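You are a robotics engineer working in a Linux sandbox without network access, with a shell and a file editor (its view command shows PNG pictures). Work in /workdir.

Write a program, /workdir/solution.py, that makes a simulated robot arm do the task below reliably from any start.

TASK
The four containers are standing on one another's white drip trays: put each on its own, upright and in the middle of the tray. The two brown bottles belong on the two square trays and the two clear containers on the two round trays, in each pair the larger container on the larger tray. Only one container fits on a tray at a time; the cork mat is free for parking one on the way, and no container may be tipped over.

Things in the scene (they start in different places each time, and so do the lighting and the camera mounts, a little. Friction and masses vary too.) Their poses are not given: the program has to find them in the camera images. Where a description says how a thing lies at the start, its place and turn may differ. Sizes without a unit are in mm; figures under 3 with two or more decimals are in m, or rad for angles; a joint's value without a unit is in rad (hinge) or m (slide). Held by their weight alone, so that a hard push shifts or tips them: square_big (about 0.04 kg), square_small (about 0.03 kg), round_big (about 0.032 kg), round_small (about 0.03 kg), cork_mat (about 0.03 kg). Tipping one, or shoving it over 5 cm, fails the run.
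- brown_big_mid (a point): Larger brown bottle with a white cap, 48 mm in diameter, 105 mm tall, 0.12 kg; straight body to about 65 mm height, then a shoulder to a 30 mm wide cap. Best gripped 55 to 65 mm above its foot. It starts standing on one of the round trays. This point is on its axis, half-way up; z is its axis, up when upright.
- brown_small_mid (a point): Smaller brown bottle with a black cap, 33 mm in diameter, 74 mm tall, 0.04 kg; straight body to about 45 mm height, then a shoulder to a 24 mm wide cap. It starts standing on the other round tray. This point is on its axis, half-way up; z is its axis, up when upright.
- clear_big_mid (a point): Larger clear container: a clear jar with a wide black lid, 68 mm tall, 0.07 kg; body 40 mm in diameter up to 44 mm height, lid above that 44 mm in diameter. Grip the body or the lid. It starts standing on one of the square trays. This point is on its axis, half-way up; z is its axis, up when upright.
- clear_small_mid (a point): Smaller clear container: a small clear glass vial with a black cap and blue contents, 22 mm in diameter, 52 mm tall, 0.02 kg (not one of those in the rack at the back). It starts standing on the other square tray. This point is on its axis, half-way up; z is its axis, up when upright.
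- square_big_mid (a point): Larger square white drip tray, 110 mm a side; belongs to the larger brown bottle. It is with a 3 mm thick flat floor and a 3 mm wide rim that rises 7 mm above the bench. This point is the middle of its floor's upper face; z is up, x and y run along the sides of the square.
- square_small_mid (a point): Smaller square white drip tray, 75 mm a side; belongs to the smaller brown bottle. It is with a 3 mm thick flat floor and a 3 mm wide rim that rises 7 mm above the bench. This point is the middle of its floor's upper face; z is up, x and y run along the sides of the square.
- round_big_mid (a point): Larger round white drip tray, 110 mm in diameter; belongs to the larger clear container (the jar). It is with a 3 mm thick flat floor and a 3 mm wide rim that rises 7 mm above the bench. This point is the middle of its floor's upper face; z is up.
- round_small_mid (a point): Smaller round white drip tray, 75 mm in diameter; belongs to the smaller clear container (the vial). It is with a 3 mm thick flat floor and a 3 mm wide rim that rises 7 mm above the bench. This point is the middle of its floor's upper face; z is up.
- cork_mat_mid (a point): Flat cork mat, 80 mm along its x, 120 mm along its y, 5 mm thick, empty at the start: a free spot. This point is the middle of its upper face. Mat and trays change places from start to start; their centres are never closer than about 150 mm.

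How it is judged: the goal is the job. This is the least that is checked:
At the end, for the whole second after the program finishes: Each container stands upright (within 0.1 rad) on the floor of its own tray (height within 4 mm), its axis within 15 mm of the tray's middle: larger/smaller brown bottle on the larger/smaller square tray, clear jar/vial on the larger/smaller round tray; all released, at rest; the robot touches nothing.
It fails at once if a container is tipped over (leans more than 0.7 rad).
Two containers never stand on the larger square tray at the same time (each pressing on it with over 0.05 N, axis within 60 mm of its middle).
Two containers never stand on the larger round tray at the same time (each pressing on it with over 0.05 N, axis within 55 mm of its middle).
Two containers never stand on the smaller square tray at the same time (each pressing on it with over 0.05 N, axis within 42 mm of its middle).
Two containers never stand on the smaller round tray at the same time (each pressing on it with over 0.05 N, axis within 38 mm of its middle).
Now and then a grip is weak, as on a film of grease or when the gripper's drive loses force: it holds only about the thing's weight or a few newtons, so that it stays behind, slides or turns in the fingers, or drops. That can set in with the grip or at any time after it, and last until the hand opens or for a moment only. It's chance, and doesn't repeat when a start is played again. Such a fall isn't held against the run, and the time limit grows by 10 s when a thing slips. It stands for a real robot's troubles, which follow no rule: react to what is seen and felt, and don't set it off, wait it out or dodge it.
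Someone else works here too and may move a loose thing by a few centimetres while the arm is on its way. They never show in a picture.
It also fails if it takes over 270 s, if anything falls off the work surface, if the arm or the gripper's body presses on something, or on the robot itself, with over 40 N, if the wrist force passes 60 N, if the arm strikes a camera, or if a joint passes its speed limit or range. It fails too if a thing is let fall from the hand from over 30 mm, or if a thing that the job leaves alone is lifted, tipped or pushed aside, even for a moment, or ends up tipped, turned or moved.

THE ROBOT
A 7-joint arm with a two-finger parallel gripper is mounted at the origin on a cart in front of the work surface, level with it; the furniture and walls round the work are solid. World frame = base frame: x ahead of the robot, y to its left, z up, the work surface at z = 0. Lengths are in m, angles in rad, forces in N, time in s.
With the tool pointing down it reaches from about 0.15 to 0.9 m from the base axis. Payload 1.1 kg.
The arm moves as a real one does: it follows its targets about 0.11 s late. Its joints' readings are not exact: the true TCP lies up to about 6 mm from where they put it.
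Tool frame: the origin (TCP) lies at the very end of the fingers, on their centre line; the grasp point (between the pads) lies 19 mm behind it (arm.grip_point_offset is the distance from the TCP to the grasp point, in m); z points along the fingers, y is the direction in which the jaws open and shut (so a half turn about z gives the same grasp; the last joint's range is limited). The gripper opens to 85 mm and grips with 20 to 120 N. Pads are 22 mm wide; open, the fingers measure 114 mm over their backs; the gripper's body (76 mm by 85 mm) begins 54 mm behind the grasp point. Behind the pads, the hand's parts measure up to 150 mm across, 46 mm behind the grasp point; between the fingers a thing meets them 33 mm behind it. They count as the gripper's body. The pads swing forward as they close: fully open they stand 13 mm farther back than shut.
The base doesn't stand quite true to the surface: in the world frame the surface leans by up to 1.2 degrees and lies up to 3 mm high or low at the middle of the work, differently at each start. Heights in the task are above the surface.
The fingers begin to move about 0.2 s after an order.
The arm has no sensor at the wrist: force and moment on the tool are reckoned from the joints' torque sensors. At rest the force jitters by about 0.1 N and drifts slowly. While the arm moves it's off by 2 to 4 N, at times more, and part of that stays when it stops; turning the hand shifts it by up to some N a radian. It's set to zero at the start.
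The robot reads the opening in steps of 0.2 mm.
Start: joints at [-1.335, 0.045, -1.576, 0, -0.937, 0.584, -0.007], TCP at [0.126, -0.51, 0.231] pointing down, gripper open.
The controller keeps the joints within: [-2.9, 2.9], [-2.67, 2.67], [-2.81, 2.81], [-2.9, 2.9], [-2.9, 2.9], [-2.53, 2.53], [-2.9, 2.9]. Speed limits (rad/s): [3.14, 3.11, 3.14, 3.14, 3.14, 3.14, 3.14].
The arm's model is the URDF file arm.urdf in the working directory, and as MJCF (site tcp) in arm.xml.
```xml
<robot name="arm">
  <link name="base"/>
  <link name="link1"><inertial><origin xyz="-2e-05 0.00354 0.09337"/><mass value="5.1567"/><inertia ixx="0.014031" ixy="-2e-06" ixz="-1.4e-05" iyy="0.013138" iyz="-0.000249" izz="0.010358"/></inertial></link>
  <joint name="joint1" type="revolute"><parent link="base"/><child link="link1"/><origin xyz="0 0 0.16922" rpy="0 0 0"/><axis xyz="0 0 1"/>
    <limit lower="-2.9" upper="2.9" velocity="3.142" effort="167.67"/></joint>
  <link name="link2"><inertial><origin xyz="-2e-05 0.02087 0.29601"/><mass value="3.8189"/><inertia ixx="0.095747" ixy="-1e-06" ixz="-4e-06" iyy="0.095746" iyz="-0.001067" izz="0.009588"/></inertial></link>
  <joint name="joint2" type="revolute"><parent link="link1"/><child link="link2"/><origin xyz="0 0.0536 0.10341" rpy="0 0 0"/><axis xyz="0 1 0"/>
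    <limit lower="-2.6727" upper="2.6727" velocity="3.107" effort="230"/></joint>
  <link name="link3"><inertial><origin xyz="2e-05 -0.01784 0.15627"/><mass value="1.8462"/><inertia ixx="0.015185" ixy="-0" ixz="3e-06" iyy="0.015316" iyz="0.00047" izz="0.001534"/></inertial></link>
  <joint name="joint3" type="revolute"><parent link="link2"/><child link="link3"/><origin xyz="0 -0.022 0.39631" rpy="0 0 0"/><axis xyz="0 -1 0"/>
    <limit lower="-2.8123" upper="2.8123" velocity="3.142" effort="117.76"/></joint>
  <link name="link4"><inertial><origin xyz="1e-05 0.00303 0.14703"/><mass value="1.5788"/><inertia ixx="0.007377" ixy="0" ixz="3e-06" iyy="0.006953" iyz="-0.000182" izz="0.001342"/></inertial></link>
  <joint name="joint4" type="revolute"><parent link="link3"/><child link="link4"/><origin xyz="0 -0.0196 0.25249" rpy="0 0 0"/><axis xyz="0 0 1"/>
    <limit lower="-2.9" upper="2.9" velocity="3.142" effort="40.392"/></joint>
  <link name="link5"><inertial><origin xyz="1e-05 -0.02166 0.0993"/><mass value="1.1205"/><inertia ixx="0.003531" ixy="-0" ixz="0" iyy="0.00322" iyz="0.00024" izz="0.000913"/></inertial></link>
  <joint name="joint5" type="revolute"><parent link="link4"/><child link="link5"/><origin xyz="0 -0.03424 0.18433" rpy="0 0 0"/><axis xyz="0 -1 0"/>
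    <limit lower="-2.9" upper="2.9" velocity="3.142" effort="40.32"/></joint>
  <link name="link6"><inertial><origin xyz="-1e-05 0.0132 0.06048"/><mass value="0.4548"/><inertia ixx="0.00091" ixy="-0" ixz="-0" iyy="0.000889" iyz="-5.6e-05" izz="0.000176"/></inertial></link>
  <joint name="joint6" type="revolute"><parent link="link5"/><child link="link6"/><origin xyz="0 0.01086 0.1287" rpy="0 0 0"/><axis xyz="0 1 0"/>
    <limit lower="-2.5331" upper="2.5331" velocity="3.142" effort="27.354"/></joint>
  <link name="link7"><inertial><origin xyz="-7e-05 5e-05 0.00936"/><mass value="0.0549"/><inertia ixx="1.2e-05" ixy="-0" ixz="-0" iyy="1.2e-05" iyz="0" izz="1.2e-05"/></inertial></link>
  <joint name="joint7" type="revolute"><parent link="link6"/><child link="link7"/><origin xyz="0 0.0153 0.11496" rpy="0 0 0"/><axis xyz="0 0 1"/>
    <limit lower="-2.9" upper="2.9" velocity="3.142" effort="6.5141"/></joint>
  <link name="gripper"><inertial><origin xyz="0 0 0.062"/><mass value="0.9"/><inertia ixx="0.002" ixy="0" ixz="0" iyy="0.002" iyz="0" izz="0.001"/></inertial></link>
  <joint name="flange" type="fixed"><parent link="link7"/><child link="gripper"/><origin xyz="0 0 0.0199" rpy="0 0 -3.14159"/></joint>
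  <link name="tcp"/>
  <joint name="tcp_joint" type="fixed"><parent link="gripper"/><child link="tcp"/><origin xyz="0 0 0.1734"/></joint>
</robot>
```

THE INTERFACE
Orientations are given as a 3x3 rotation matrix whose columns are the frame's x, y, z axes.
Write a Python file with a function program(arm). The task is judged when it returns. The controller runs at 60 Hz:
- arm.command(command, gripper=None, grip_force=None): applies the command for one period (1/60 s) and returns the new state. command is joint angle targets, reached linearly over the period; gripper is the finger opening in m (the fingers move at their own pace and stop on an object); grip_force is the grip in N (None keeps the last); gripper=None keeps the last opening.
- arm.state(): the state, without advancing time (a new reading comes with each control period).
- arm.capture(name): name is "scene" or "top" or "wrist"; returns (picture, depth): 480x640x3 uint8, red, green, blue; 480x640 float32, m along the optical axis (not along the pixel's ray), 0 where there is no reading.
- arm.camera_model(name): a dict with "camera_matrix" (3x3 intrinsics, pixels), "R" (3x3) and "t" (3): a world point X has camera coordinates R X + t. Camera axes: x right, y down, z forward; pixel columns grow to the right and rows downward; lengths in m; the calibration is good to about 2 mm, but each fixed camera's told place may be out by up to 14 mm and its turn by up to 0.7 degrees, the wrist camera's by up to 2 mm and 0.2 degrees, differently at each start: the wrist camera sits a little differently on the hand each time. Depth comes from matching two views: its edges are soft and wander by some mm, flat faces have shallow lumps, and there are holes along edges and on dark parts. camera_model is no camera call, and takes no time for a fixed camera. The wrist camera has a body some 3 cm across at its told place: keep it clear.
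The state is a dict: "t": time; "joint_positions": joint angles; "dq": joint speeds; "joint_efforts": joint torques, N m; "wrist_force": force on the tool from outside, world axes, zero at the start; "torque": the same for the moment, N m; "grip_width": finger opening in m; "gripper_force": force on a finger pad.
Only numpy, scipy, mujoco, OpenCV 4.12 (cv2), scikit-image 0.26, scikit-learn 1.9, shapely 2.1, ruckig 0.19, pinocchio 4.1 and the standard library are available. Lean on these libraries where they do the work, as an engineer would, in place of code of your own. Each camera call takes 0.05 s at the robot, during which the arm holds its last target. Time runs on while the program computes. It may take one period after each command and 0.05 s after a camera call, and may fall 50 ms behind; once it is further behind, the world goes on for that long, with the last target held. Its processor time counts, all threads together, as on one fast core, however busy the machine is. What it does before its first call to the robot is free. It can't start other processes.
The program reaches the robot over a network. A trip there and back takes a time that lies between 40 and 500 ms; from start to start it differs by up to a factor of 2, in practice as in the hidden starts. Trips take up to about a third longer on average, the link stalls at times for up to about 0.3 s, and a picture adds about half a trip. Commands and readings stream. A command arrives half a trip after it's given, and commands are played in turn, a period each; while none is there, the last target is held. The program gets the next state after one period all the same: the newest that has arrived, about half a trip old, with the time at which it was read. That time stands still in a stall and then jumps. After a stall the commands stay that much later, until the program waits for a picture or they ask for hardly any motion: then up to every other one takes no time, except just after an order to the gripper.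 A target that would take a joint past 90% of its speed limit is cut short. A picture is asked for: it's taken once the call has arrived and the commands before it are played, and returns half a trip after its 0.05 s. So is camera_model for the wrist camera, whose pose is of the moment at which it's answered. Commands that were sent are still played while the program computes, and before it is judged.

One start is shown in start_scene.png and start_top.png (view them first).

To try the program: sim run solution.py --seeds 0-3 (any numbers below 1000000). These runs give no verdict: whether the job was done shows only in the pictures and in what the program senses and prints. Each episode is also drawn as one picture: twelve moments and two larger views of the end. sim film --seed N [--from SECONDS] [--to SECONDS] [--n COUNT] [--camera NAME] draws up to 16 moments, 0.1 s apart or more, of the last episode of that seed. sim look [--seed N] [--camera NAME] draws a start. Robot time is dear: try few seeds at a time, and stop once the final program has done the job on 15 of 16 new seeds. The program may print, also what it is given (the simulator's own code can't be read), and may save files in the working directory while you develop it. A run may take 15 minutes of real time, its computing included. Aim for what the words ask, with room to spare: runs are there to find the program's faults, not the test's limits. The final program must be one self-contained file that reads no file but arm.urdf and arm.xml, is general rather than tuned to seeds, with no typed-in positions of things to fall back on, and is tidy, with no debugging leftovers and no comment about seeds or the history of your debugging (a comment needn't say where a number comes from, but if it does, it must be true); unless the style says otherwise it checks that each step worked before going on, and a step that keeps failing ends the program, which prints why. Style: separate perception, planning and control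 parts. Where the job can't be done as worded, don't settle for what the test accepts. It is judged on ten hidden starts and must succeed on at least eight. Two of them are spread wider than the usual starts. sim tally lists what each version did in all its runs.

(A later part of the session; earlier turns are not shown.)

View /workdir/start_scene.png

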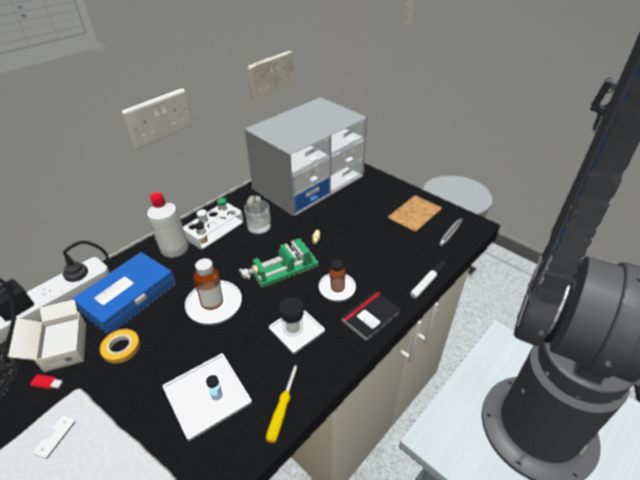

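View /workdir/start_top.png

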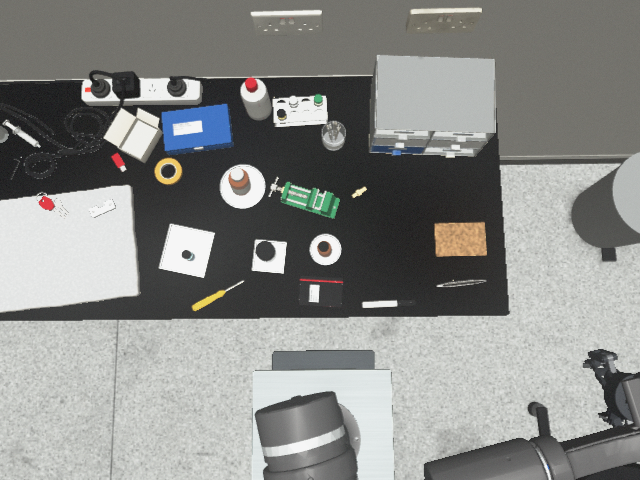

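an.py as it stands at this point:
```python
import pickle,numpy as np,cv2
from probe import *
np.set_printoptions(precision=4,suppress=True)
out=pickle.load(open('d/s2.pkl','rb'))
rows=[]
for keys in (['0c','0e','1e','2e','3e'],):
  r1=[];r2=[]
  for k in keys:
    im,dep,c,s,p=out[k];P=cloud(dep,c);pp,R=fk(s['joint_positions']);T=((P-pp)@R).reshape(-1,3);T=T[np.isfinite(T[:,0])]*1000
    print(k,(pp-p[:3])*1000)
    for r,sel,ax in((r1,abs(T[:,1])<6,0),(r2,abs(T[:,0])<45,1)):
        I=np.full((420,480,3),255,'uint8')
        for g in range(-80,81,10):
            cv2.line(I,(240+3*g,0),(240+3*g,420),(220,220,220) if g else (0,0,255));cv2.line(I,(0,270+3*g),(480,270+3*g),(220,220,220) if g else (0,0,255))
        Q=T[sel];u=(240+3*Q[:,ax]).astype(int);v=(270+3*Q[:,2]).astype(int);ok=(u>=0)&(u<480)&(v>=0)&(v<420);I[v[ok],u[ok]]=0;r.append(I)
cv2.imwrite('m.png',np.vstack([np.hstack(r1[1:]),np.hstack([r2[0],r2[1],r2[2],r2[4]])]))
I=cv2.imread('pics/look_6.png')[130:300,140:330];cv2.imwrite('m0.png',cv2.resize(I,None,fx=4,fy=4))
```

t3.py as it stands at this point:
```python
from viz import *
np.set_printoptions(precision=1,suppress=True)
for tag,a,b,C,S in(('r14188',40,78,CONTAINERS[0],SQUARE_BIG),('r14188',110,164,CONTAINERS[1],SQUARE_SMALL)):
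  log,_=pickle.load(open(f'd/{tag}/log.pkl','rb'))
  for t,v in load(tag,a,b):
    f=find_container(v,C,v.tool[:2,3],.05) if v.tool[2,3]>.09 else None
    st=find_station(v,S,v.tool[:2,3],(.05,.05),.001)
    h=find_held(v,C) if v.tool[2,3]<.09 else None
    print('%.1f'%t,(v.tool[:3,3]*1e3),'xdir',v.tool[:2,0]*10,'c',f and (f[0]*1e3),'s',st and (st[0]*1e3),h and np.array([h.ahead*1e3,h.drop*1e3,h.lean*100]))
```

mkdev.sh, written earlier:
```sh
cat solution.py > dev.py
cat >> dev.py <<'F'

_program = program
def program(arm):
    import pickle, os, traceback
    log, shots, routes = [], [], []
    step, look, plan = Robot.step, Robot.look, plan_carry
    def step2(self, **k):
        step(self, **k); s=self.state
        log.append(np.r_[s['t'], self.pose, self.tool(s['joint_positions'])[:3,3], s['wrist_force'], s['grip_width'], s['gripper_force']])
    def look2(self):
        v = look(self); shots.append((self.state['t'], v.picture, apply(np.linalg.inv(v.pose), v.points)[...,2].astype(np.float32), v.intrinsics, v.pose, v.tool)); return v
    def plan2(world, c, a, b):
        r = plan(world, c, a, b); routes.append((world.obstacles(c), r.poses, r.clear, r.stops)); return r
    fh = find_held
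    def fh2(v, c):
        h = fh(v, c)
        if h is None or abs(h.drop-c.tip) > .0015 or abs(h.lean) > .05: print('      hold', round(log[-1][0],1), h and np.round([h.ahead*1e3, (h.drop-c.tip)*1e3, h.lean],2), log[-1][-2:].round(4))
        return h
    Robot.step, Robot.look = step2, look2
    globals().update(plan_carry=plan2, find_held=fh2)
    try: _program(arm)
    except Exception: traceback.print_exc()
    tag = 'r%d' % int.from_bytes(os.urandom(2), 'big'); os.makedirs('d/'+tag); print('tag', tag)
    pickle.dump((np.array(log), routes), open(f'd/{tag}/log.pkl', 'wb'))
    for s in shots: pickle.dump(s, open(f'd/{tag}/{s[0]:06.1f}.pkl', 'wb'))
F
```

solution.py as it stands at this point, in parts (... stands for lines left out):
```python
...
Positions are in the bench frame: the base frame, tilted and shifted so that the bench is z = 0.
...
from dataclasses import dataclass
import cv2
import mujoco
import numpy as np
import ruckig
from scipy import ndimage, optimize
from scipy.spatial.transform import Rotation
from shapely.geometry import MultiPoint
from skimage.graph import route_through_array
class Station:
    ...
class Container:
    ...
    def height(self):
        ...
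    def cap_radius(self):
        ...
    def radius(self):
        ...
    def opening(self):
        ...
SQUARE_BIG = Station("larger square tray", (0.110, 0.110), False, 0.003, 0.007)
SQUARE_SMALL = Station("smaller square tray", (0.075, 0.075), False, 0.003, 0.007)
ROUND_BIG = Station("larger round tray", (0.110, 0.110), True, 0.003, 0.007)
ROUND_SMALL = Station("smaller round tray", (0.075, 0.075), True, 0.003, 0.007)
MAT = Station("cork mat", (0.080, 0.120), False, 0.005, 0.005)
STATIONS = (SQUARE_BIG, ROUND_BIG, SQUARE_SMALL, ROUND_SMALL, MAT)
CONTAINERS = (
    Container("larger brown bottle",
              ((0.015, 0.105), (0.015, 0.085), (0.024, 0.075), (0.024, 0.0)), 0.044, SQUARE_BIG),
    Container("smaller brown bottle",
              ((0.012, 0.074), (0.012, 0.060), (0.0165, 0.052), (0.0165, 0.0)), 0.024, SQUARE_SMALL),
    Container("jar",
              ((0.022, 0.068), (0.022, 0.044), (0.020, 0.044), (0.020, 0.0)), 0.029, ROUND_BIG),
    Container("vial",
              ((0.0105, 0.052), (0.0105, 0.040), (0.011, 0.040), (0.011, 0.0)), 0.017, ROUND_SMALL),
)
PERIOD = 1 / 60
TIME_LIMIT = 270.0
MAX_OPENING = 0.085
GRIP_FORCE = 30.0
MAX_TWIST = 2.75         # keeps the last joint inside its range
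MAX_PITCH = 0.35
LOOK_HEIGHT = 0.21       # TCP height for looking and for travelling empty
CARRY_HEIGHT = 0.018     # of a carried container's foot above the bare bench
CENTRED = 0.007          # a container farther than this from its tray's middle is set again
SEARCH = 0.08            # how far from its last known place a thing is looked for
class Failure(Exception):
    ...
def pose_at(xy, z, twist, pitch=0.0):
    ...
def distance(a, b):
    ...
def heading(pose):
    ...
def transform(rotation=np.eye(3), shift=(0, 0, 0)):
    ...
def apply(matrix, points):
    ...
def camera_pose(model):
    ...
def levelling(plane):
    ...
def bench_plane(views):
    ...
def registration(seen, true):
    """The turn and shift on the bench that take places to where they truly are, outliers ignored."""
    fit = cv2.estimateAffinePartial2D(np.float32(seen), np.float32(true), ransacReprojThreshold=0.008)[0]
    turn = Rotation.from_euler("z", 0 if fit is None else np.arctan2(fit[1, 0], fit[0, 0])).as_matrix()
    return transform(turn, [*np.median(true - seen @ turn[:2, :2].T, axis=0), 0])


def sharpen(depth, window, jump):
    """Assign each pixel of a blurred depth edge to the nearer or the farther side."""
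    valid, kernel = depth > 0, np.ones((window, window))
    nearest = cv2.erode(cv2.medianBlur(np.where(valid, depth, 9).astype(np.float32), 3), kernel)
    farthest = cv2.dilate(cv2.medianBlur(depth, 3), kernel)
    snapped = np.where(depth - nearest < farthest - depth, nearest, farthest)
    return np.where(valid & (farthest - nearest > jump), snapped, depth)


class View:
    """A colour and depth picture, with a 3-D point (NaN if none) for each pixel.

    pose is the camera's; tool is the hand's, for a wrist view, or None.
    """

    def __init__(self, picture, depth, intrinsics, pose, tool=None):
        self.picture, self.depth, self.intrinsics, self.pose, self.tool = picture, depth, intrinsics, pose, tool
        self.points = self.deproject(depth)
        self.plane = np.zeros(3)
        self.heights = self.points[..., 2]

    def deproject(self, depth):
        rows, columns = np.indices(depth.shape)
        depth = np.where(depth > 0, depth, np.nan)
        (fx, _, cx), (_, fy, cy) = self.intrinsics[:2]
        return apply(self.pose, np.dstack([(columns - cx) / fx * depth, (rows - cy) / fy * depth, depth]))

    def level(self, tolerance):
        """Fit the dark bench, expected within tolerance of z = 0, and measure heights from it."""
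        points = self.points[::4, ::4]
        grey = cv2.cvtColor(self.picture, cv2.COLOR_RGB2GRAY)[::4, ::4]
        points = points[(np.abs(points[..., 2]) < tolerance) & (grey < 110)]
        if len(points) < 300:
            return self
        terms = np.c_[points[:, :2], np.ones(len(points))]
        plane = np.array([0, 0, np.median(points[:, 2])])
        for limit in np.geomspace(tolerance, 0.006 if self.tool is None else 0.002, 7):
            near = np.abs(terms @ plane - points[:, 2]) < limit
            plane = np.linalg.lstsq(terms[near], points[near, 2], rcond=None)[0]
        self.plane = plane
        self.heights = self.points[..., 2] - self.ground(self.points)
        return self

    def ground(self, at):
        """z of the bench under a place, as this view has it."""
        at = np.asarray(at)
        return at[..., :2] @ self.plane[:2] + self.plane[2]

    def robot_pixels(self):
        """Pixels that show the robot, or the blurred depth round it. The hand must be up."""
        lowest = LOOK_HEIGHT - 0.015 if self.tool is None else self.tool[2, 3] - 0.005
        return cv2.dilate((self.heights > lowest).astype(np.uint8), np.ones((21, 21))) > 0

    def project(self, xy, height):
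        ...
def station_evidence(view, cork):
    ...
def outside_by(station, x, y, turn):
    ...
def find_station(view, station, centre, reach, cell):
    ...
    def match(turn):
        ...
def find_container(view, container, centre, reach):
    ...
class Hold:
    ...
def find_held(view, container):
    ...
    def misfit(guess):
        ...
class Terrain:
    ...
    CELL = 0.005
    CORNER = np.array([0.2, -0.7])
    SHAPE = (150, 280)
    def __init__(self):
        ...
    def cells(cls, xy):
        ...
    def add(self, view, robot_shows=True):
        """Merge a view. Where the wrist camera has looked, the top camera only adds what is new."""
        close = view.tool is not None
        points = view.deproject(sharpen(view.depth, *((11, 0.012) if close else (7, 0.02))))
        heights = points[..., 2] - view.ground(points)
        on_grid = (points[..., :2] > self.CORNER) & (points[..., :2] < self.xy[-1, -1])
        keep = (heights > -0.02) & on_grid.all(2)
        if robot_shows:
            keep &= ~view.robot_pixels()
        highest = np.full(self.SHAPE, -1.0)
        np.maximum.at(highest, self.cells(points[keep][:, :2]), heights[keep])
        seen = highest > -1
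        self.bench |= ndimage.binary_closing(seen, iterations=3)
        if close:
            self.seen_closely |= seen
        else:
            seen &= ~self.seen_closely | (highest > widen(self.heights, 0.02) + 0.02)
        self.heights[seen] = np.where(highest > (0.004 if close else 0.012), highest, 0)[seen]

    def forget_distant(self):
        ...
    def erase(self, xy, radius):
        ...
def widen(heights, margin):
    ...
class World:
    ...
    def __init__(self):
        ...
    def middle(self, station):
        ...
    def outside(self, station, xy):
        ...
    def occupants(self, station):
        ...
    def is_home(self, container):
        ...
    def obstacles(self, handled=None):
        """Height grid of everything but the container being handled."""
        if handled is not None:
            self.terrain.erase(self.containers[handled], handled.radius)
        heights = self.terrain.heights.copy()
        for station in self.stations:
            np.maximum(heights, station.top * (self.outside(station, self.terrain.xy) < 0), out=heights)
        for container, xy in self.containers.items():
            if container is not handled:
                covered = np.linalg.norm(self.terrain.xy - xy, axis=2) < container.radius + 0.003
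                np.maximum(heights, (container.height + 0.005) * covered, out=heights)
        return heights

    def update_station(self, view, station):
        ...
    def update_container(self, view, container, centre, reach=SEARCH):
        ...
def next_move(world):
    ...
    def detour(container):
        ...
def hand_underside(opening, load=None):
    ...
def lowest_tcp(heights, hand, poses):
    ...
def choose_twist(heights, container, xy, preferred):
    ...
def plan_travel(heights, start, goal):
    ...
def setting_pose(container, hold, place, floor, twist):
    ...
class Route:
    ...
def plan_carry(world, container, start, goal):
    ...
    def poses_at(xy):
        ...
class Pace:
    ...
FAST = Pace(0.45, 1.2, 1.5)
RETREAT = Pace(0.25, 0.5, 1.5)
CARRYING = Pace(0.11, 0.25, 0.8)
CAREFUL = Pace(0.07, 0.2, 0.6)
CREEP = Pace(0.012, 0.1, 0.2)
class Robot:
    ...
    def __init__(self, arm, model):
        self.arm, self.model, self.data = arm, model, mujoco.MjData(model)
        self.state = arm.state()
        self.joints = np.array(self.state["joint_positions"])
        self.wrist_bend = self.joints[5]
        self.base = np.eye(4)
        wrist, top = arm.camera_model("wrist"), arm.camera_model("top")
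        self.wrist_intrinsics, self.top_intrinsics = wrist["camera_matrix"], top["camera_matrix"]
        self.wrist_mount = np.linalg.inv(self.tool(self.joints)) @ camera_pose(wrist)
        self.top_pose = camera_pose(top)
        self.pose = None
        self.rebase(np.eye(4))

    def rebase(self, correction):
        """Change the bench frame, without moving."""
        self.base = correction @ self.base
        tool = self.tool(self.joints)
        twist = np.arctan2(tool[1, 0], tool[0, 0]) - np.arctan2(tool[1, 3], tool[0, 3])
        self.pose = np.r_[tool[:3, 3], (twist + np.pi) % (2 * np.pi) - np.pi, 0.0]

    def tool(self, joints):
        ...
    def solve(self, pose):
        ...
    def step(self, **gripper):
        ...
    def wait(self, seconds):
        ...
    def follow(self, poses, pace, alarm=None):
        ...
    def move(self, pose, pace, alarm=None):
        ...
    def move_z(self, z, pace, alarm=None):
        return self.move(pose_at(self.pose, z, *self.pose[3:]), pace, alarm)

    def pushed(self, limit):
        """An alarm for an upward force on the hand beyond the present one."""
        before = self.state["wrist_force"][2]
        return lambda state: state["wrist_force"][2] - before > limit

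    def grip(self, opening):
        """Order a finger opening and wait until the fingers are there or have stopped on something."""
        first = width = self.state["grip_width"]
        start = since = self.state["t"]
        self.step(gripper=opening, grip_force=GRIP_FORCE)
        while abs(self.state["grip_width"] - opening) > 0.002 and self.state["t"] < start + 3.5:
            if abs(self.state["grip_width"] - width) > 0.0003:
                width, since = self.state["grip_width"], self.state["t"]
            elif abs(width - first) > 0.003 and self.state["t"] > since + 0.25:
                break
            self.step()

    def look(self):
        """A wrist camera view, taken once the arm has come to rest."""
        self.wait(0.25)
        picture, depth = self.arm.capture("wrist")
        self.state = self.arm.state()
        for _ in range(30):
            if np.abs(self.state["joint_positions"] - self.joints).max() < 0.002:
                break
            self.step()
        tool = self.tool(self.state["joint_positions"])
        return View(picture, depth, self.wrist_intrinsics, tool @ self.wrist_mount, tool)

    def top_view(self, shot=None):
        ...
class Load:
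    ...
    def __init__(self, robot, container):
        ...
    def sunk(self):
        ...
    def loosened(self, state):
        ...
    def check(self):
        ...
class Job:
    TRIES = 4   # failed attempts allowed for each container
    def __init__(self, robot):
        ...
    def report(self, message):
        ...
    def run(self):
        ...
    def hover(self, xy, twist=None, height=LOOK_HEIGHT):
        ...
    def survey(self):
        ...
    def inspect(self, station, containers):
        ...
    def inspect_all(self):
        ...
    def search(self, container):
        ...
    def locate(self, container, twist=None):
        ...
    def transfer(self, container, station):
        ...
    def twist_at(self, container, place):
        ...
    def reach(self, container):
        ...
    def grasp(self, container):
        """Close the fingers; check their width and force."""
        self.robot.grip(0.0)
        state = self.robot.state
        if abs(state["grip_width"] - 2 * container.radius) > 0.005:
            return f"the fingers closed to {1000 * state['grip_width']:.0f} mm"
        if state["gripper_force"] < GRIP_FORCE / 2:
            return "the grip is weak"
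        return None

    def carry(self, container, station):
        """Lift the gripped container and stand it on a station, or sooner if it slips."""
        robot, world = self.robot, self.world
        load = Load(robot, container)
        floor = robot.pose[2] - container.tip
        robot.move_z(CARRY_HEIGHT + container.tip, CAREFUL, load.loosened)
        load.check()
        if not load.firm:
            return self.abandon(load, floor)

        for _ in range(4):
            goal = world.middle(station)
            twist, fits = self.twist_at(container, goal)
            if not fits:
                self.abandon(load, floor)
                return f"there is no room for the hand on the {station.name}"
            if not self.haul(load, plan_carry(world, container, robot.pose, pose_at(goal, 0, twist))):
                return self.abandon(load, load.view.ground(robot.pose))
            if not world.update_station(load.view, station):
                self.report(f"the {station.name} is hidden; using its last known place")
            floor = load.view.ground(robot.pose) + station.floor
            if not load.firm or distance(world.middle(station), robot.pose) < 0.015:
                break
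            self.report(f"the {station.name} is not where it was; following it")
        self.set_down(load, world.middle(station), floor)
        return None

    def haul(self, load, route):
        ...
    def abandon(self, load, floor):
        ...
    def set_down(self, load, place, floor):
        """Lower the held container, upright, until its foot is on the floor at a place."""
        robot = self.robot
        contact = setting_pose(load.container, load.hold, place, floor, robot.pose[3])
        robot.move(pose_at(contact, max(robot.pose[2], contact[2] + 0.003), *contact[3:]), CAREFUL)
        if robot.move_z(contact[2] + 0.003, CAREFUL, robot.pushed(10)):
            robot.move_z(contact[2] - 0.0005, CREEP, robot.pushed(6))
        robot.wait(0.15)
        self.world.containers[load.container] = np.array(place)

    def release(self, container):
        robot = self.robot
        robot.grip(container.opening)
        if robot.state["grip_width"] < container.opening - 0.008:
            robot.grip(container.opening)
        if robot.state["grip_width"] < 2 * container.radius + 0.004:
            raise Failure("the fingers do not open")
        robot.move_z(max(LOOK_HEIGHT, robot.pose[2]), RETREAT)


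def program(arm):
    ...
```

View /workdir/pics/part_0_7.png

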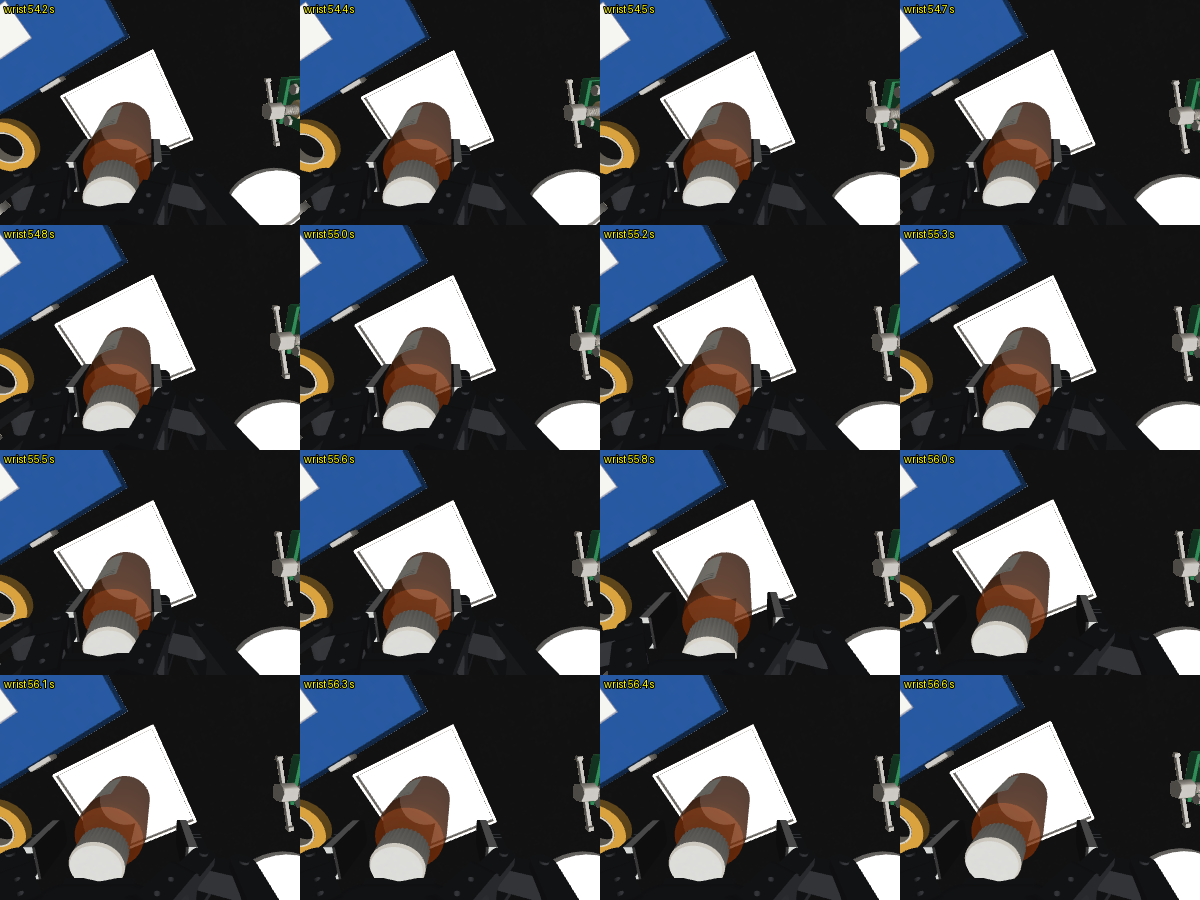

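```bash
cd /workdir; cat > ed.py <<'E'
s=open('solution.py').read()
def rep(a,b):
    global s
    assert s.count(a)>=1,a
    s=s.replace(a,b)
def between(a,b,new):
    global s
    i=s.index(a);j=s.index(b,i);s=s[:i]+new+s[j:]
def save():open('solution.py','w').write(s)
E
python - <<'E'
from ed import *
between("def sharpen(","class View:","")
between("        self.picture, self.depth, self.intrinsics","    def level(",'''        self.picture, self.depth, self.intrinsics, self.pose, self.tool = picture, depth, intrinsics, pose, tool
        rows, columns = np.indices(depth.shape)
        z = np.where(depth > 0, depth, np.nan)
        (fx, _, cx), (_, fy, cy) = intrinsics[:2]
        self.points = apply(pose, np.dstack([(columns - cx) / fx * z, (rows - cy) / fy * z, z]))
        self.plane = np.zeros(3)
        self.heights = self.points[..., 2]

''')
rep('''    def robot_pixels(self):''','''    def smeared_pixels(self):
        """Pixels just behind a depth edge, whose depth is a blend of both sides."""
        window, jump = (5, 0.02) if self.tool is None else (9, 0.012)
        depth = cv2.medianBlur(np.where(self.depth > 0, self.depth, 9).astype(np.float32), 3)
        return np.abs(self.depth - cv2.erode(depth, np.ones((window, window)))) > jump

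    def robot_pixels(self):''')
between("        points = view.deproject(sharpen","        if robot_shows:",'''        points, heights = view.points, view.heights
        on_grid = (points[..., :2] > self.CORNER) & (points[..., :2] < self.xy[-1, -1])
        keep = (heights > -0.02) & on_grid.all(2) & ~view.smeared_pixels()
''')
rep('''        if close:
            self.seen_closely |= seen
''','''        if close:
            self.seen_closely |= seen
            # The side of a tall thing may show without its top.
            highest = np.where(highest > 0.015, np.maximum(highest, self.heights), highest)
''')
rep('''            np.maximum(heights, station.top * (self.outside(station, self.terrain.xy) < 0), out=heights)
''','''            heights[self.outside(station, self.terrain.xy) < 0] = station.top
''')
rep('''    def look(self):''','''    def ease_fingers(self, start, end, speed):
        """Move the ordered opening steadily from start to end."""
        for opening in np.linspace(start, end, max(2, round(abs(end - start) / speed / PERIOD))):
            self.step(gripper=float(opening), grip_force=GRIP_FORCE)

    def look(self):''')
rep('''        self.robot.grip(0.0)
''','''        self.robot.ease_fingers(2 * container.radius + 0.016, 2 * container.radius - 0.005, 0.025)
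        self.robot.grip(0.0)
''')
rep('''        robot.grip(container.opening)
        if robot.state["grip_width"] < container.opening - 0.008:''','''        # Let go slowly, and keep the fingers close for a moment, so that the container does not rock.
        width = robot.state["grip_width"]
        robot.ease_fingers(max(width - 0.002, 0), min(width + 0.006, MAX_OPENING), 0.008)
        robot.wait(0.25)
        robot.grip(container.opening)
        if robot.state["grip_width"] < container.opening - 0.008:''')
rep("contact[2] - 0.0005","contact[2] + 0.0002")
between("        first = width = self.state","\n    def ease_fingers",'''        self.step(gripper=opening, grip_force=GRIP_FORCE)
        # No reading can reflect the order before it has been to the robot and back.
        start = self.state["t"]
        width, since = self.state["grip_width"], start + self.delay + 0.2
        while abs(self.state["grip_width"] - opening) > 0.002 and self.state["t"] < min(since + 0.25, start + 4):
            if abs(self.state["grip_width"] - width) > 0.0003:
                width, since = self.state["grip_width"], max(since, self.state["t"])
            self.step()
''')
rep('''        self.pose = None
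''','''        self.delay = self.round_trip()
        self.pose = None
''')
rep('''    def rebase(''','''    def round_trip(self):
        """A generous estimate of the time from an order to the first reading that shows it."""
        self.wait(0.5)
        start = self.state["t"]
        self.arm.camera_model("wrist")
        self.step()
        return 1.3 * (self.state["t"] - start) + 0.1

    def rebase(''')
save()
E
sed -i "s/^    tag = 'r/&/" mkdev.sh; sh mkdev.sh; sim run dev.py --seeds 3,7
```

```text
seed 3: stopped at 0.27 s: the program stopped with an error, or used up its computing time (0.27 s)
  peaks (forces smoothed over 0.04 s; joint_speed as a share of its limit): {'wrist_N': 0.06, 'joint_speed': 0.0}
  printed:
    Traceback (most recent call last):
      File "/workdir/dev.py", line 1023, in program
        try: _program(arm)
             ~~~~~~~~^^^^^
      File "/workdir/dev.py", line 997, in program
        job = Job(Robot(arm, model))
                  ~~~~~^^^^^^^^^^^^
      File "/workdir/dev.py", line 596, in __init__
        self.delay = self.round_trip()
                     ~~~~~~~~~~~~~~~^^
      File "/workdir/dev.py", line 602, in round_trip
        self.wait(0.5)
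        ~~~~~~~~~^^^^^
      File "/workdir/dev.py", line 643, in wait
        self.step()
        ~~~~~~~~~^^
      File "/workdir/dev.py", line 1011, in step2
        log.append(np.r_[s['t'], self.pose[:4], self.tool(s['joint_positions'])[:3,3], s['wrist_force'], s['grip_width'], s['gripper_force']])
                                 ^^^^^^^^^
    AttributeError: 'Robot' object has no attribute 'pose'
    Traceback (most recent call last):
      File "/workdir/dev.py", line 1025, in program
        L=np.array(log); k=(L[1:,12]<15)&(L[:-1,12]>=15)&(np.arange(len(L)-1)>0); print('force dips', [round(L[i,0],1) for i in np.where(k)[0] if L[min(i+40,len(L)-1),11]<L[i,11]+.01])
                            ~^^^^^^^
    IndexError: too many indices for array: array is 1-dimensional, but 2 were indexed
seed 7: stopped at 0.40 s: the program stopped with an error, or used up its computing time (0.4 s)
  peaks (forces smoothed over 0.04 s; joint_speed as a share of its limit): {'wrist_N': 0.03, 'joint_speed': 0.0}
  printed:
    Traceback (most recent call last):
      File "/workdir/dev.py", line 1023, in program
        try: _program(arm)
             ~~~~~~~~^^^^^
      File "/workdir/dev.py", line 997, in program
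        job = Job(Robot(arm, model))
                  ~~~~~^^^^^^^^^^^^
      File "/workdir/dev.py", line 596, in __init__
        self.delay = self.round_trip()
                     ~~~~~~~~~~~~~~~^^
      File "/workdir/dev.py", line 602, in round_trip
        self.wait(0.5)
        ~~~~~~~~~^^^^^
      File "/workdir/dev.py", line 643, in wait
        self.step()
        ~~~~~~~~~^^
      File "/workdir/dev.py", line 1011, in step2
        log.append(np.r_[s['t'], self.pose[:4], self.tool(s['joint_positions'])[:3,3], s['wrist_force'], s['grip_width'], s['gripper_force']])
                                 ^^^^^^^^^
    AttributeError: 'Robot' object has no attribute 'pose'
    Traceback (most recent call last):
      File "/workdir/dev.py", line 1025, in program
        L=np.array(log); k=(L[1:,12]<15)&(L[:-1,12]>=15)&(np.arange(len(L)-1)>0); print('force dips', [round(L[i,0],1) for i in np.where(k)[0] if L[min(i+40,len(L)-1),11]<L[i,11]+.01])
                            ~^^^^^^^
    IndexError: too many indices for array: array is 1-dimensional, but 2 were indexed
2 run
```

```bash
cd /workdir; python - <<'E'
from ed import *
between("    def round_trip(","    def rebase(","")
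rep("        self.delay = self.round_trip()\n","")
between("    def grip(self, opening):","    def ease_fingers",'''    def wait_until(self, condition, lasting, timeout):
        """Hold still until condition(state) has been true for a while. Returns whether it came to that."""
        start = since = self.state["t"]
        while self.state["t"] < start + timeout:
            self.step()
            if not condition(self.state):
                since = self.state["t"]
            elif self.state["t"] >= since + lasting:
                return True
        return False

    def close_on(self, width):
        """Close gently on a thing of about this width. Returns whether the grip came to force."""
        self.ease_fingers(width + 0.016, width - 0.005, 0.025)
        self.step(gripper=0.0)
        return self.wait_until(lambda state: state["gripper_force"] > 0.7 * GRIP_FORCE, 0.25, 2.0)

    def let_go(self, opening):
        """Open slowly at first, so that what was held does not rock. Returns whether the fingers opened."""
        width = self.state["grip_width"]
        self.ease_fingers(max(width - 0.002, 0), min(width + 0.006, MAX_OPENING), 0.008)
        self.wait(0.25)
        self.step(gripper=opening)
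        return self.wait_until(lambda state: state["grip_width"] > opening - 0.004, 0, 5.0)

''')
between("        self.robot.ease_fingers(2 *","    def carry(",'''        strong = self.robot.close_on(2 * container.radius)
        width = self.robot.state["grip_width"]
        if abs(width - 2 * container.radius) > 0.005:
            return f"the fingers closed to {1000 * width:.0f} mm"
        return None if strong else "the grip is weak"

''')
between("        # Let go slowly,","            raise Failure(\"the fingers do not","        if not robot.let_go(container.opening):\n")
save()
E
wc -l solution.py; grep -nE "^(def|class)|    def " solution.py | awk '{print $2,$3}' | cut -d'(' -f1 | sort | uniq -d; sh mkdev.sh; sim run dev.py --seeds 3,7
```

```text
997 solution.py
def __init__
seed 3: ran (132.52 s, 3.84 s of it while the program computed)
  peaks (forces smoothed over 0.04 s; joint_speed as a share of its limit): {'wrist_N': 17.84, 'joint_speed': 0.36}
  printed:
      11.8 s  larger brown bottle -> cork mat
      39.6 s  larger brown bottle stands 6.1 mm from the middle of the cork mat
      39.6 s  jar -> larger round tray
      61.8 s  jar stands 0.7 mm from the middle of the larger round tray
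      61.8 s  larger brown bottle -> larger square tray
      82.6 s  larger brown bottle stands 7.6 mm from the middle of the larger square tray
      82.6 s  larger brown bottle: it was not set down in the middle
      82.6 s  larger brown bottle -> larger square tray
      98.6 s  larger brown bottle stands 7.5 mm from the middle of the larger square tray
      98.6 s  larger brown bottle: it was not set down in the middle
      98.6 s  larger brown bottle -> larger square tray
     114.5 s  larger brown bottle stands 7.1 mm from the middle of the larger square tray
     114.5 s  larger brown bottle: it was not set down in the middle
     114.5 s  larger brown bottle -> larger square tray
     130.5 s  larger brown bottle stands 7.7 mm from the middle of the larger square tray
     130.5 s  larger brown bottle: it was not set down in the middle
     130.5 s  stopped: moving the larger brown bottle keeps failing: it was not set down in the middle
    force dips [np.float64(35.7), np.float64(58.5), np.float64(78.7), np.float64(94.8), np.float64(110.6), np.float64(126.6)]
    tag r34915
seed 7: ran (135.83 s, 3.47 s of it while the program computed)
  peaks (forces smoothed over 0.04 s; joint_speed as a share of its limit): {'wrist_N': 19.78, 'joint_speed': 0.37}
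  printed:
      13.1 s  vial -> cork mat
      38.5 s  vial stands 2.2 mm from the middle of the cork mat
      38.5 s  larger brown bottle -> larger square tray
      61.0 s  larger brown bottle stands 3.4 mm from the middle of the larger square tray
      61.0 s  jar -> larger round tray
      81.4 s  jar stands 2.0 mm from the middle of the larger round tray
      81.4 s  smaller brown bottle -> smaller square tray
     107.5 s  smaller brown bottle stands 4.1 mm from the middle of the smaller square tray
     107.5 s  vial -> smaller round tray
     126.7 s  vial stands 2.2 mm from the middle of the smaller round tray
     133.8 s  done: every container stands in the middle of its own tray
    force dips [np.float64(34.8), np.float64(57.0), np.float64(77.6), np.float64(103.5), np.float64(122.8)]
    tag r40901
seed 3 drawn, picture: /workdir/pics/film_13_3.png
seed 7 drawn, picture: /workdir/pics/film_13_7.png
2 run
```

```bash
cd /workdir; sed -i "s/for tag,a,b,C,S in.*/for tag,a,b,C,S in(('r34915',76,131,CONTAINERS[0],SQUARE_BIG),):/" t3.py; python t3.py;python viz.py "trace('r34915',86,96.5,8)"; sim film --seed 3 --from 94 --to 97 --n 16 --camera wrist
```

```text
82.6 [456.1 181.4 210. ] xdir [9.3 3.7] c [461.3 181.2] s [454.1 179.4] None
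83.7 [460.8 181.2 209.9] xdir [9.3 3.7] c [462.3 180.9] s [455.8 178.2] None
85.9 [462.8 180.9 125.2] xdir [9.3 3.7] c [461.4 181.7] s [454.8 178.9] None
90.5 [461.2 181.8  61.8] xdir [9.3 3.7] c None s [456.2 180.8] [-6.6 43.3  6.5]
91.8 [454.6 179.3  62.3] xdir [9.3 3.7] c None s [455.6 180.3] [-6.3 43.3  6.1]
98.6 [456.1 180.4 210.1] xdir [9.3 3.7] c [461.5 180. ] s [454.1 179.4] None
99.7 [460.9 180.  209.9] xdir [9.3 3.7] c [462.4 180.1] s [454.9 179. ] None
101.7 [462.7 180.3 125.2] xdir [9.3 3.7] c [461.4 180.5] s [454.7 179.3] None
106.3 [461.3 180.4  61.8] xdir [9.3 3.7] c None s [456.3 180.4] [-6.2 43.1  6.3]
107.8 [454.8 178.8  62.3] xdir [9.3 3.7] c None s [455.8 180.8] [-5.8 43.3  5.6]
114.5 [456.1 181.4 210.1] xdir [9.3 3.7] c [460.7 181.2] s [454.1 179.4] None
115.6 [460.2 181.5 209.9] xdir [9.3 3.7] c [461.8 181.1] s [455.2 178.5] None
117.7 [462.1 181.3 125.1] xdir [9.3 3.7] c [461.  181.6] s [454.1 179.3] None
122.3 [460.9 181.6  61.8] xdir [9.3 3.7] c None s [456.9 180.6] [-5.9 43.2  5.9]
123.8 [454.7 179.2  62.3] xdir [9.3 3.7] c None s [455.7 180.2] [-6.3 43.3  6.4]
130.5 [456.  180.4 210.1] xdir [9.3 3.7] c [461.6 180.5] s [454.  179.4] None
86.02 cmd [462.3 180.9 124.8] act [462.5 180.8 125. ] F [-0.9 -0.1 -0. ] w 85.0 f 0.0
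86.14 cmd [462.2 180.9 122.5] act [462.4 180.7 124.8] F [-1.3 -0.1 -0.8] w 85.0 f 0.0
86.28 cmd [462.2 181.  116.6] act [462.3 180.7 124.7] F [-1.2  0.2 -0.8] w 85.0 f 0.0
86.42 cmd [462.1 181.1 107.8] act [462.5 180.8 124.3] F [-1.8  0.7 -0.3] w 85.0 f 0.0
86.55 cmd [462.  181.2  98.5] act [462.9 181.  122.2] F [-2.  -0.6 -0.8] w 85.0 f 0.0
86.68 cmd [461.8 181.3  89.1] act [462.1 180.7 116.7] F [-2.3 -0.2 -0.3] w 85.0 f 0.0
86.82 cmd [461.7 181.4  79.8] act [462.9 180.9 112.9] F [-1.3 -0.4 -0.3] w 85.0 f 0.0
86.95 cmd [461.6 181.5  70.5] act [462.4 180.8 103.5] F [-0.8 -0.7 -0.3] w 85.0 f 0.0
87.08 cmd [461.5 181.6  61.1] act [461.9 180.6  93.7] F [-1.4  0.1 -0.6] w 85.0 f 0.0
87.20 cmd [461.4 181.7  53. ] act [461.9 180.6  85.5] F [ 0.3 -0.4  0.1] w 85.0 f 0.0
87.35 cmd [461.4 181.7  48.1] act [462.  180.6  75.1] F [-1.2 -0.6 -1.1] w 85.0 f 0.0
87.48 cmd [461.4 181.7  46.7] act [461.9 180.8  65.9] F [-0.9  0.  -0.6] w 85.0 f 0.0
87.62 cmd [461.4 181.7  46.7] act [461.5 181.1  56.8] F [-1.6 -0.8 -0.3] w 85.0 f 0.0
87.75 cmd [461.4 181.7  46.7] act [461.2 181.3  50. ] F [-0.9 -1.3 -0.6] w 85.0 f 0.0
87.88 cmd [461.4 181.7  46.7] act [461.2 181.5  47. ] F [-1.7 -0.9 -1.4] w 85.0 f 0.0
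88.02 cmd [461.4 181.7  46.7] act [461.5 181.6  46.7] F [-1.5 -0.1 -1.9] w 85.0 f 0.0
88.15 cmd [461.4 181.7  46.7] act [461.5 181.6  46.7] F [-1.5  0.6 -2. ] w 84.5 f 0.0
88.28 cmd [461.4 181.7  46.7] act [461.5 181.6  46.7] F [-1.5  0.3 -1.9] w 67.0 f 0.0
88.42 cmd [461.4 181.7  46.7] act [461.5 181.6  46.7] F [-1.5  0.2 -1.8] w 57.5 f 0.0
88.54 cmd [461.4 181.7  46.7] act [461.5 181.6  46.7] F [-1.2  0.3 -1.7] w 54.3 f 0.0
88.68 cmd [461.4 181.7  46.7] act [461.5 181.6  46.7] F [-1.3 -0.  -1.7] w 50.6 f 0.0
88.82 cmd [461.4 181.7  46.7] act [461.4 181.8  46.7] F [-1.6  0.3 -1.7] w 47.2 f 0.3
88.95 cmd [461.4 181.7  46.7] act [461.5 181.9  46.9] F [-4.3 -1.2 15.9] w 45.7 f 28.2
89.08 cmd [461.4 181.7  46.7] act [461.5 181.9  46.9] F [-4.2 -1.2 15.7] w 45.7 f 28.2
89.21 cmd [461.4 181.7  46.9] act [461.5 181.9  46.9] F [-4.3 -1.1 15.6] w 45.7 f 28.2
89.35 cmd [461.4 181.7  49.7] act [461.5 182.   46.9] F [-4.2 -1.2 15.8] w 45.7 f 28.2
89.48 cmd [461.4 181.7  55.2] act [461.5 182.   46.9] F [-4.2 -1.2 15.7] w 45.7 f 28.2
89.62 cmd [461.4 181.7  60.2] act [461.5 181.9  46.9] F [-4.3 -1.1 15.7] w 45.7 f 28.2
89.75 cmd [461.4 181.7  61.9] act [459.4 181.1  47.1] F [-0.4  0.2 -2.4] w 45.5 f 30.7
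89.88 cmd [461.4 181.7  62. ] act [457.8 180.5  52. ] F [-0.6 -1.4 -2.3] w 45.5 f 30.8
90.00 cmd [461.4 181.7  62. ] act [460.2 181.4  58.4] F [-1.7 -0.1 -3.2] w 45.5 f 30.8
90.75 cmd [461.2 181.6  62. ] act [461.3 181.8  62. ] F [-1.  -1.  -2.1] w 45.5 f 30.7
90.89 cmd [458.8 180.6  62. ] act [461.3 181.8  62. ] F [-1.1 -1.1 -2.4] w 45.5 f 30.7
91.03 cmd [455.7 179.3  62. ] act [461.3 181.8  62. ] F [-1.2 -1.1 -2.5] w 45.5 f 30.7
91.16 cmd [455. 179.  62.] act [461.6 182.   62.8] F [-1.8 -0.4 -3.3] w 45.5 f 30.7
91.29 cmd [455. 179.  62.] act [460.5 181.5  64.4] F [-1.2 -1.3 -2.1] w 45.5 f 30.8
91.96 cmd [455. 179.  62.] act [454.5 179.2  62.2] F [-0.3 -1.2 -3.5] w 45.5 f 30.8
92.09 cmd [455.3 179.1  62. ] act [454.8 179.3  62.2] F [-0.9 -1.2 -3.2] w 45.5 f 30.8
92.23 cmd [456.4 179.8  62. ] act [454.8 179.4  62.2] F [-1.  -1.1 -3.3] w 45.5 f 30.8
92.37 cmd [458.1 180.7  62. ] act [455.  179.4  62.1] F [-0.3 -0.3 -2.6] w 45.5 f 30.8
92.48 cmd [459.2 181.3  62. ] act [455.3 179.5  61.3] F [-0.   0.3 -2.7] w 45.5 f 30.8
92.63 cmd [459.4 181.4  62. ] act [456.8 180.1  61.4] F [-0.7 -1.6 -2.8] w 45.5 f 30.7
92.76 cmd [459.4 181.4  61.6] act [458.1 180.6  61.8] F [-2.  -0.7 -2.2] w 45.5 f 30.7
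92.90 cmd [459.4 181.4  58.4] act [458.9 180.9  62. ] F [-2.6 -1.1 -3.7] w 45.5 f 30.8
93.03 cmd [459.4 181.4  53.5] act [459.5 181.1  62.1] F [-1.6 -1.5 -2.4] w 45.5 f 30.8
93.17 cmd [459.4 181.4  50.4] act [460.3 181.5  62. ] F [-1.7 -1.8 -1.9] w 45.5 f 30.8
93.29 cmd [459.4 181.4  50.1] act [460.9 181.7  59.4] F [-1.2 -0.6 -1.9] w 45.5 f 30.8
93.42 cmd [459.4 181.4  49.6] act [460.  181.3  54.1] F [-1.9 -0.6 -2.1] w 45.5 f 30.8
93.56 cmd [459.4 181.4  48.2] act [459.3 181.1  50.5] F [-1.1 -0.7 -2.5] w 45.5 f 30.8
93.70 cmd [459.4 181.4  47.3] act [459.5 181.2  50.1] F [-0.7 -0.7 -2. ] w 45.5 f 30.8
93.83 cmd [459.4 181.4  47.3] act [459.8 181.3  49.5] F [-1.1 -1.1 -1.5] w 45.5 f 30.8
93.87 cmd [459.4 181.4  47.3] act [459.8 181.3  49.1] F [-1.  -1.1 -2.2] w 45.5 f 30.8
94.10 cmd [459.4 181.4  47.3] act [459.5 181.1  47.2] F [-1.5 -0.6  0.1] w 45.5 f 30.8
94.23 cmd [459.4 181.4  47.3] act [459.5 181.1  47.2] F [-1.6 -0.7  0.2] w 45.5 f 30.8
94.37 cmd [459.4 181.4  47.3] act [459.5 181.1  47.2] F [-1.6 -0.6  0.3] w 45.5 f 30.8
94.50 cmd [459.4 181.4  47.3] act [459.5 181.1  47.2] F [-1.7 -0.6  0.2] w 45.5 f 30.8
94.62 cmd [459.4 181.4  47.3] act [459.5 181.1  47.2] F [-1.6 -0.5  0.2] w 45.5 f 30.8
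94.77 cmd [459.4 181.4  47.3] act [459.5 181.1  47.2] F [-1.3 -0.4 -0.7] w 46.2 f 11.7
94.89 cmd [459.4 181.4  47.3] act [459.5 181.2  47.3] F [-1.7 -0.9  0. ] w 47.2 f 0.0
95.03 cmd [459.4 181.4  47.3] act [459.6 181.2  47.3] F [-2.  -0.9  0. ] w 48.4 f 0.0
95.16 cmd [459.4 181.4  47.3] act [459.6 181.2  47.3] F [-1.9 -0.8  0.1] w 49.4 f 0.0
95.30 cmd [459.4 181.4  47.3] act [459.6 181.2  47.3] F [-1.7 -0.8  0.1] w 50.6 f 0.0
95.43 cmd [459.4 181.4  47.3] act [459.6 181.2  47.3] F [-1.9 -0.7  0.2] w 51.6 f 0.0
95.55 cmd [459.4 181.4  47.3] act [459.6 181.2  47.3] F [-1.8 -0.8  0.1] w 51.6 f 0.0
95.69 cmd [459.4 181.4  47.3] act [459.6 181.2  47.3] F [-1.8 -0.5  0.1] w 53.9 f 0.0
95.83 cmd [459.4 181.4  47.3] act [459.6 181.2  47.3] F [-1.4 -0.7  0.2] w 73.9 f 0.0
95.97 cmd [459.4 181.4  47.5] act [459.6 181.2  47.3] F [-1.3 -0.8  0. ] w 85.0 f 0.0
96.10 cmd [459.4 181.4  52.3] act [459.6 181.2  47.3] F [-1.2 -1.   0. ] w 85.0 f 0.0
96.22 cmd [459.4 181.4  65.9] act [459.6 181.2  47.3] F [-1.2 -1.1  0.3] w 85.0 f 0.0
96.37 cmd [459.4 181.4  88.4] act [459.5 181.2  47.3] F [-0.5 -0.8 -0. ] w 85.0 f 0.0
picture: /workdir/pics/part_1_3.png
```

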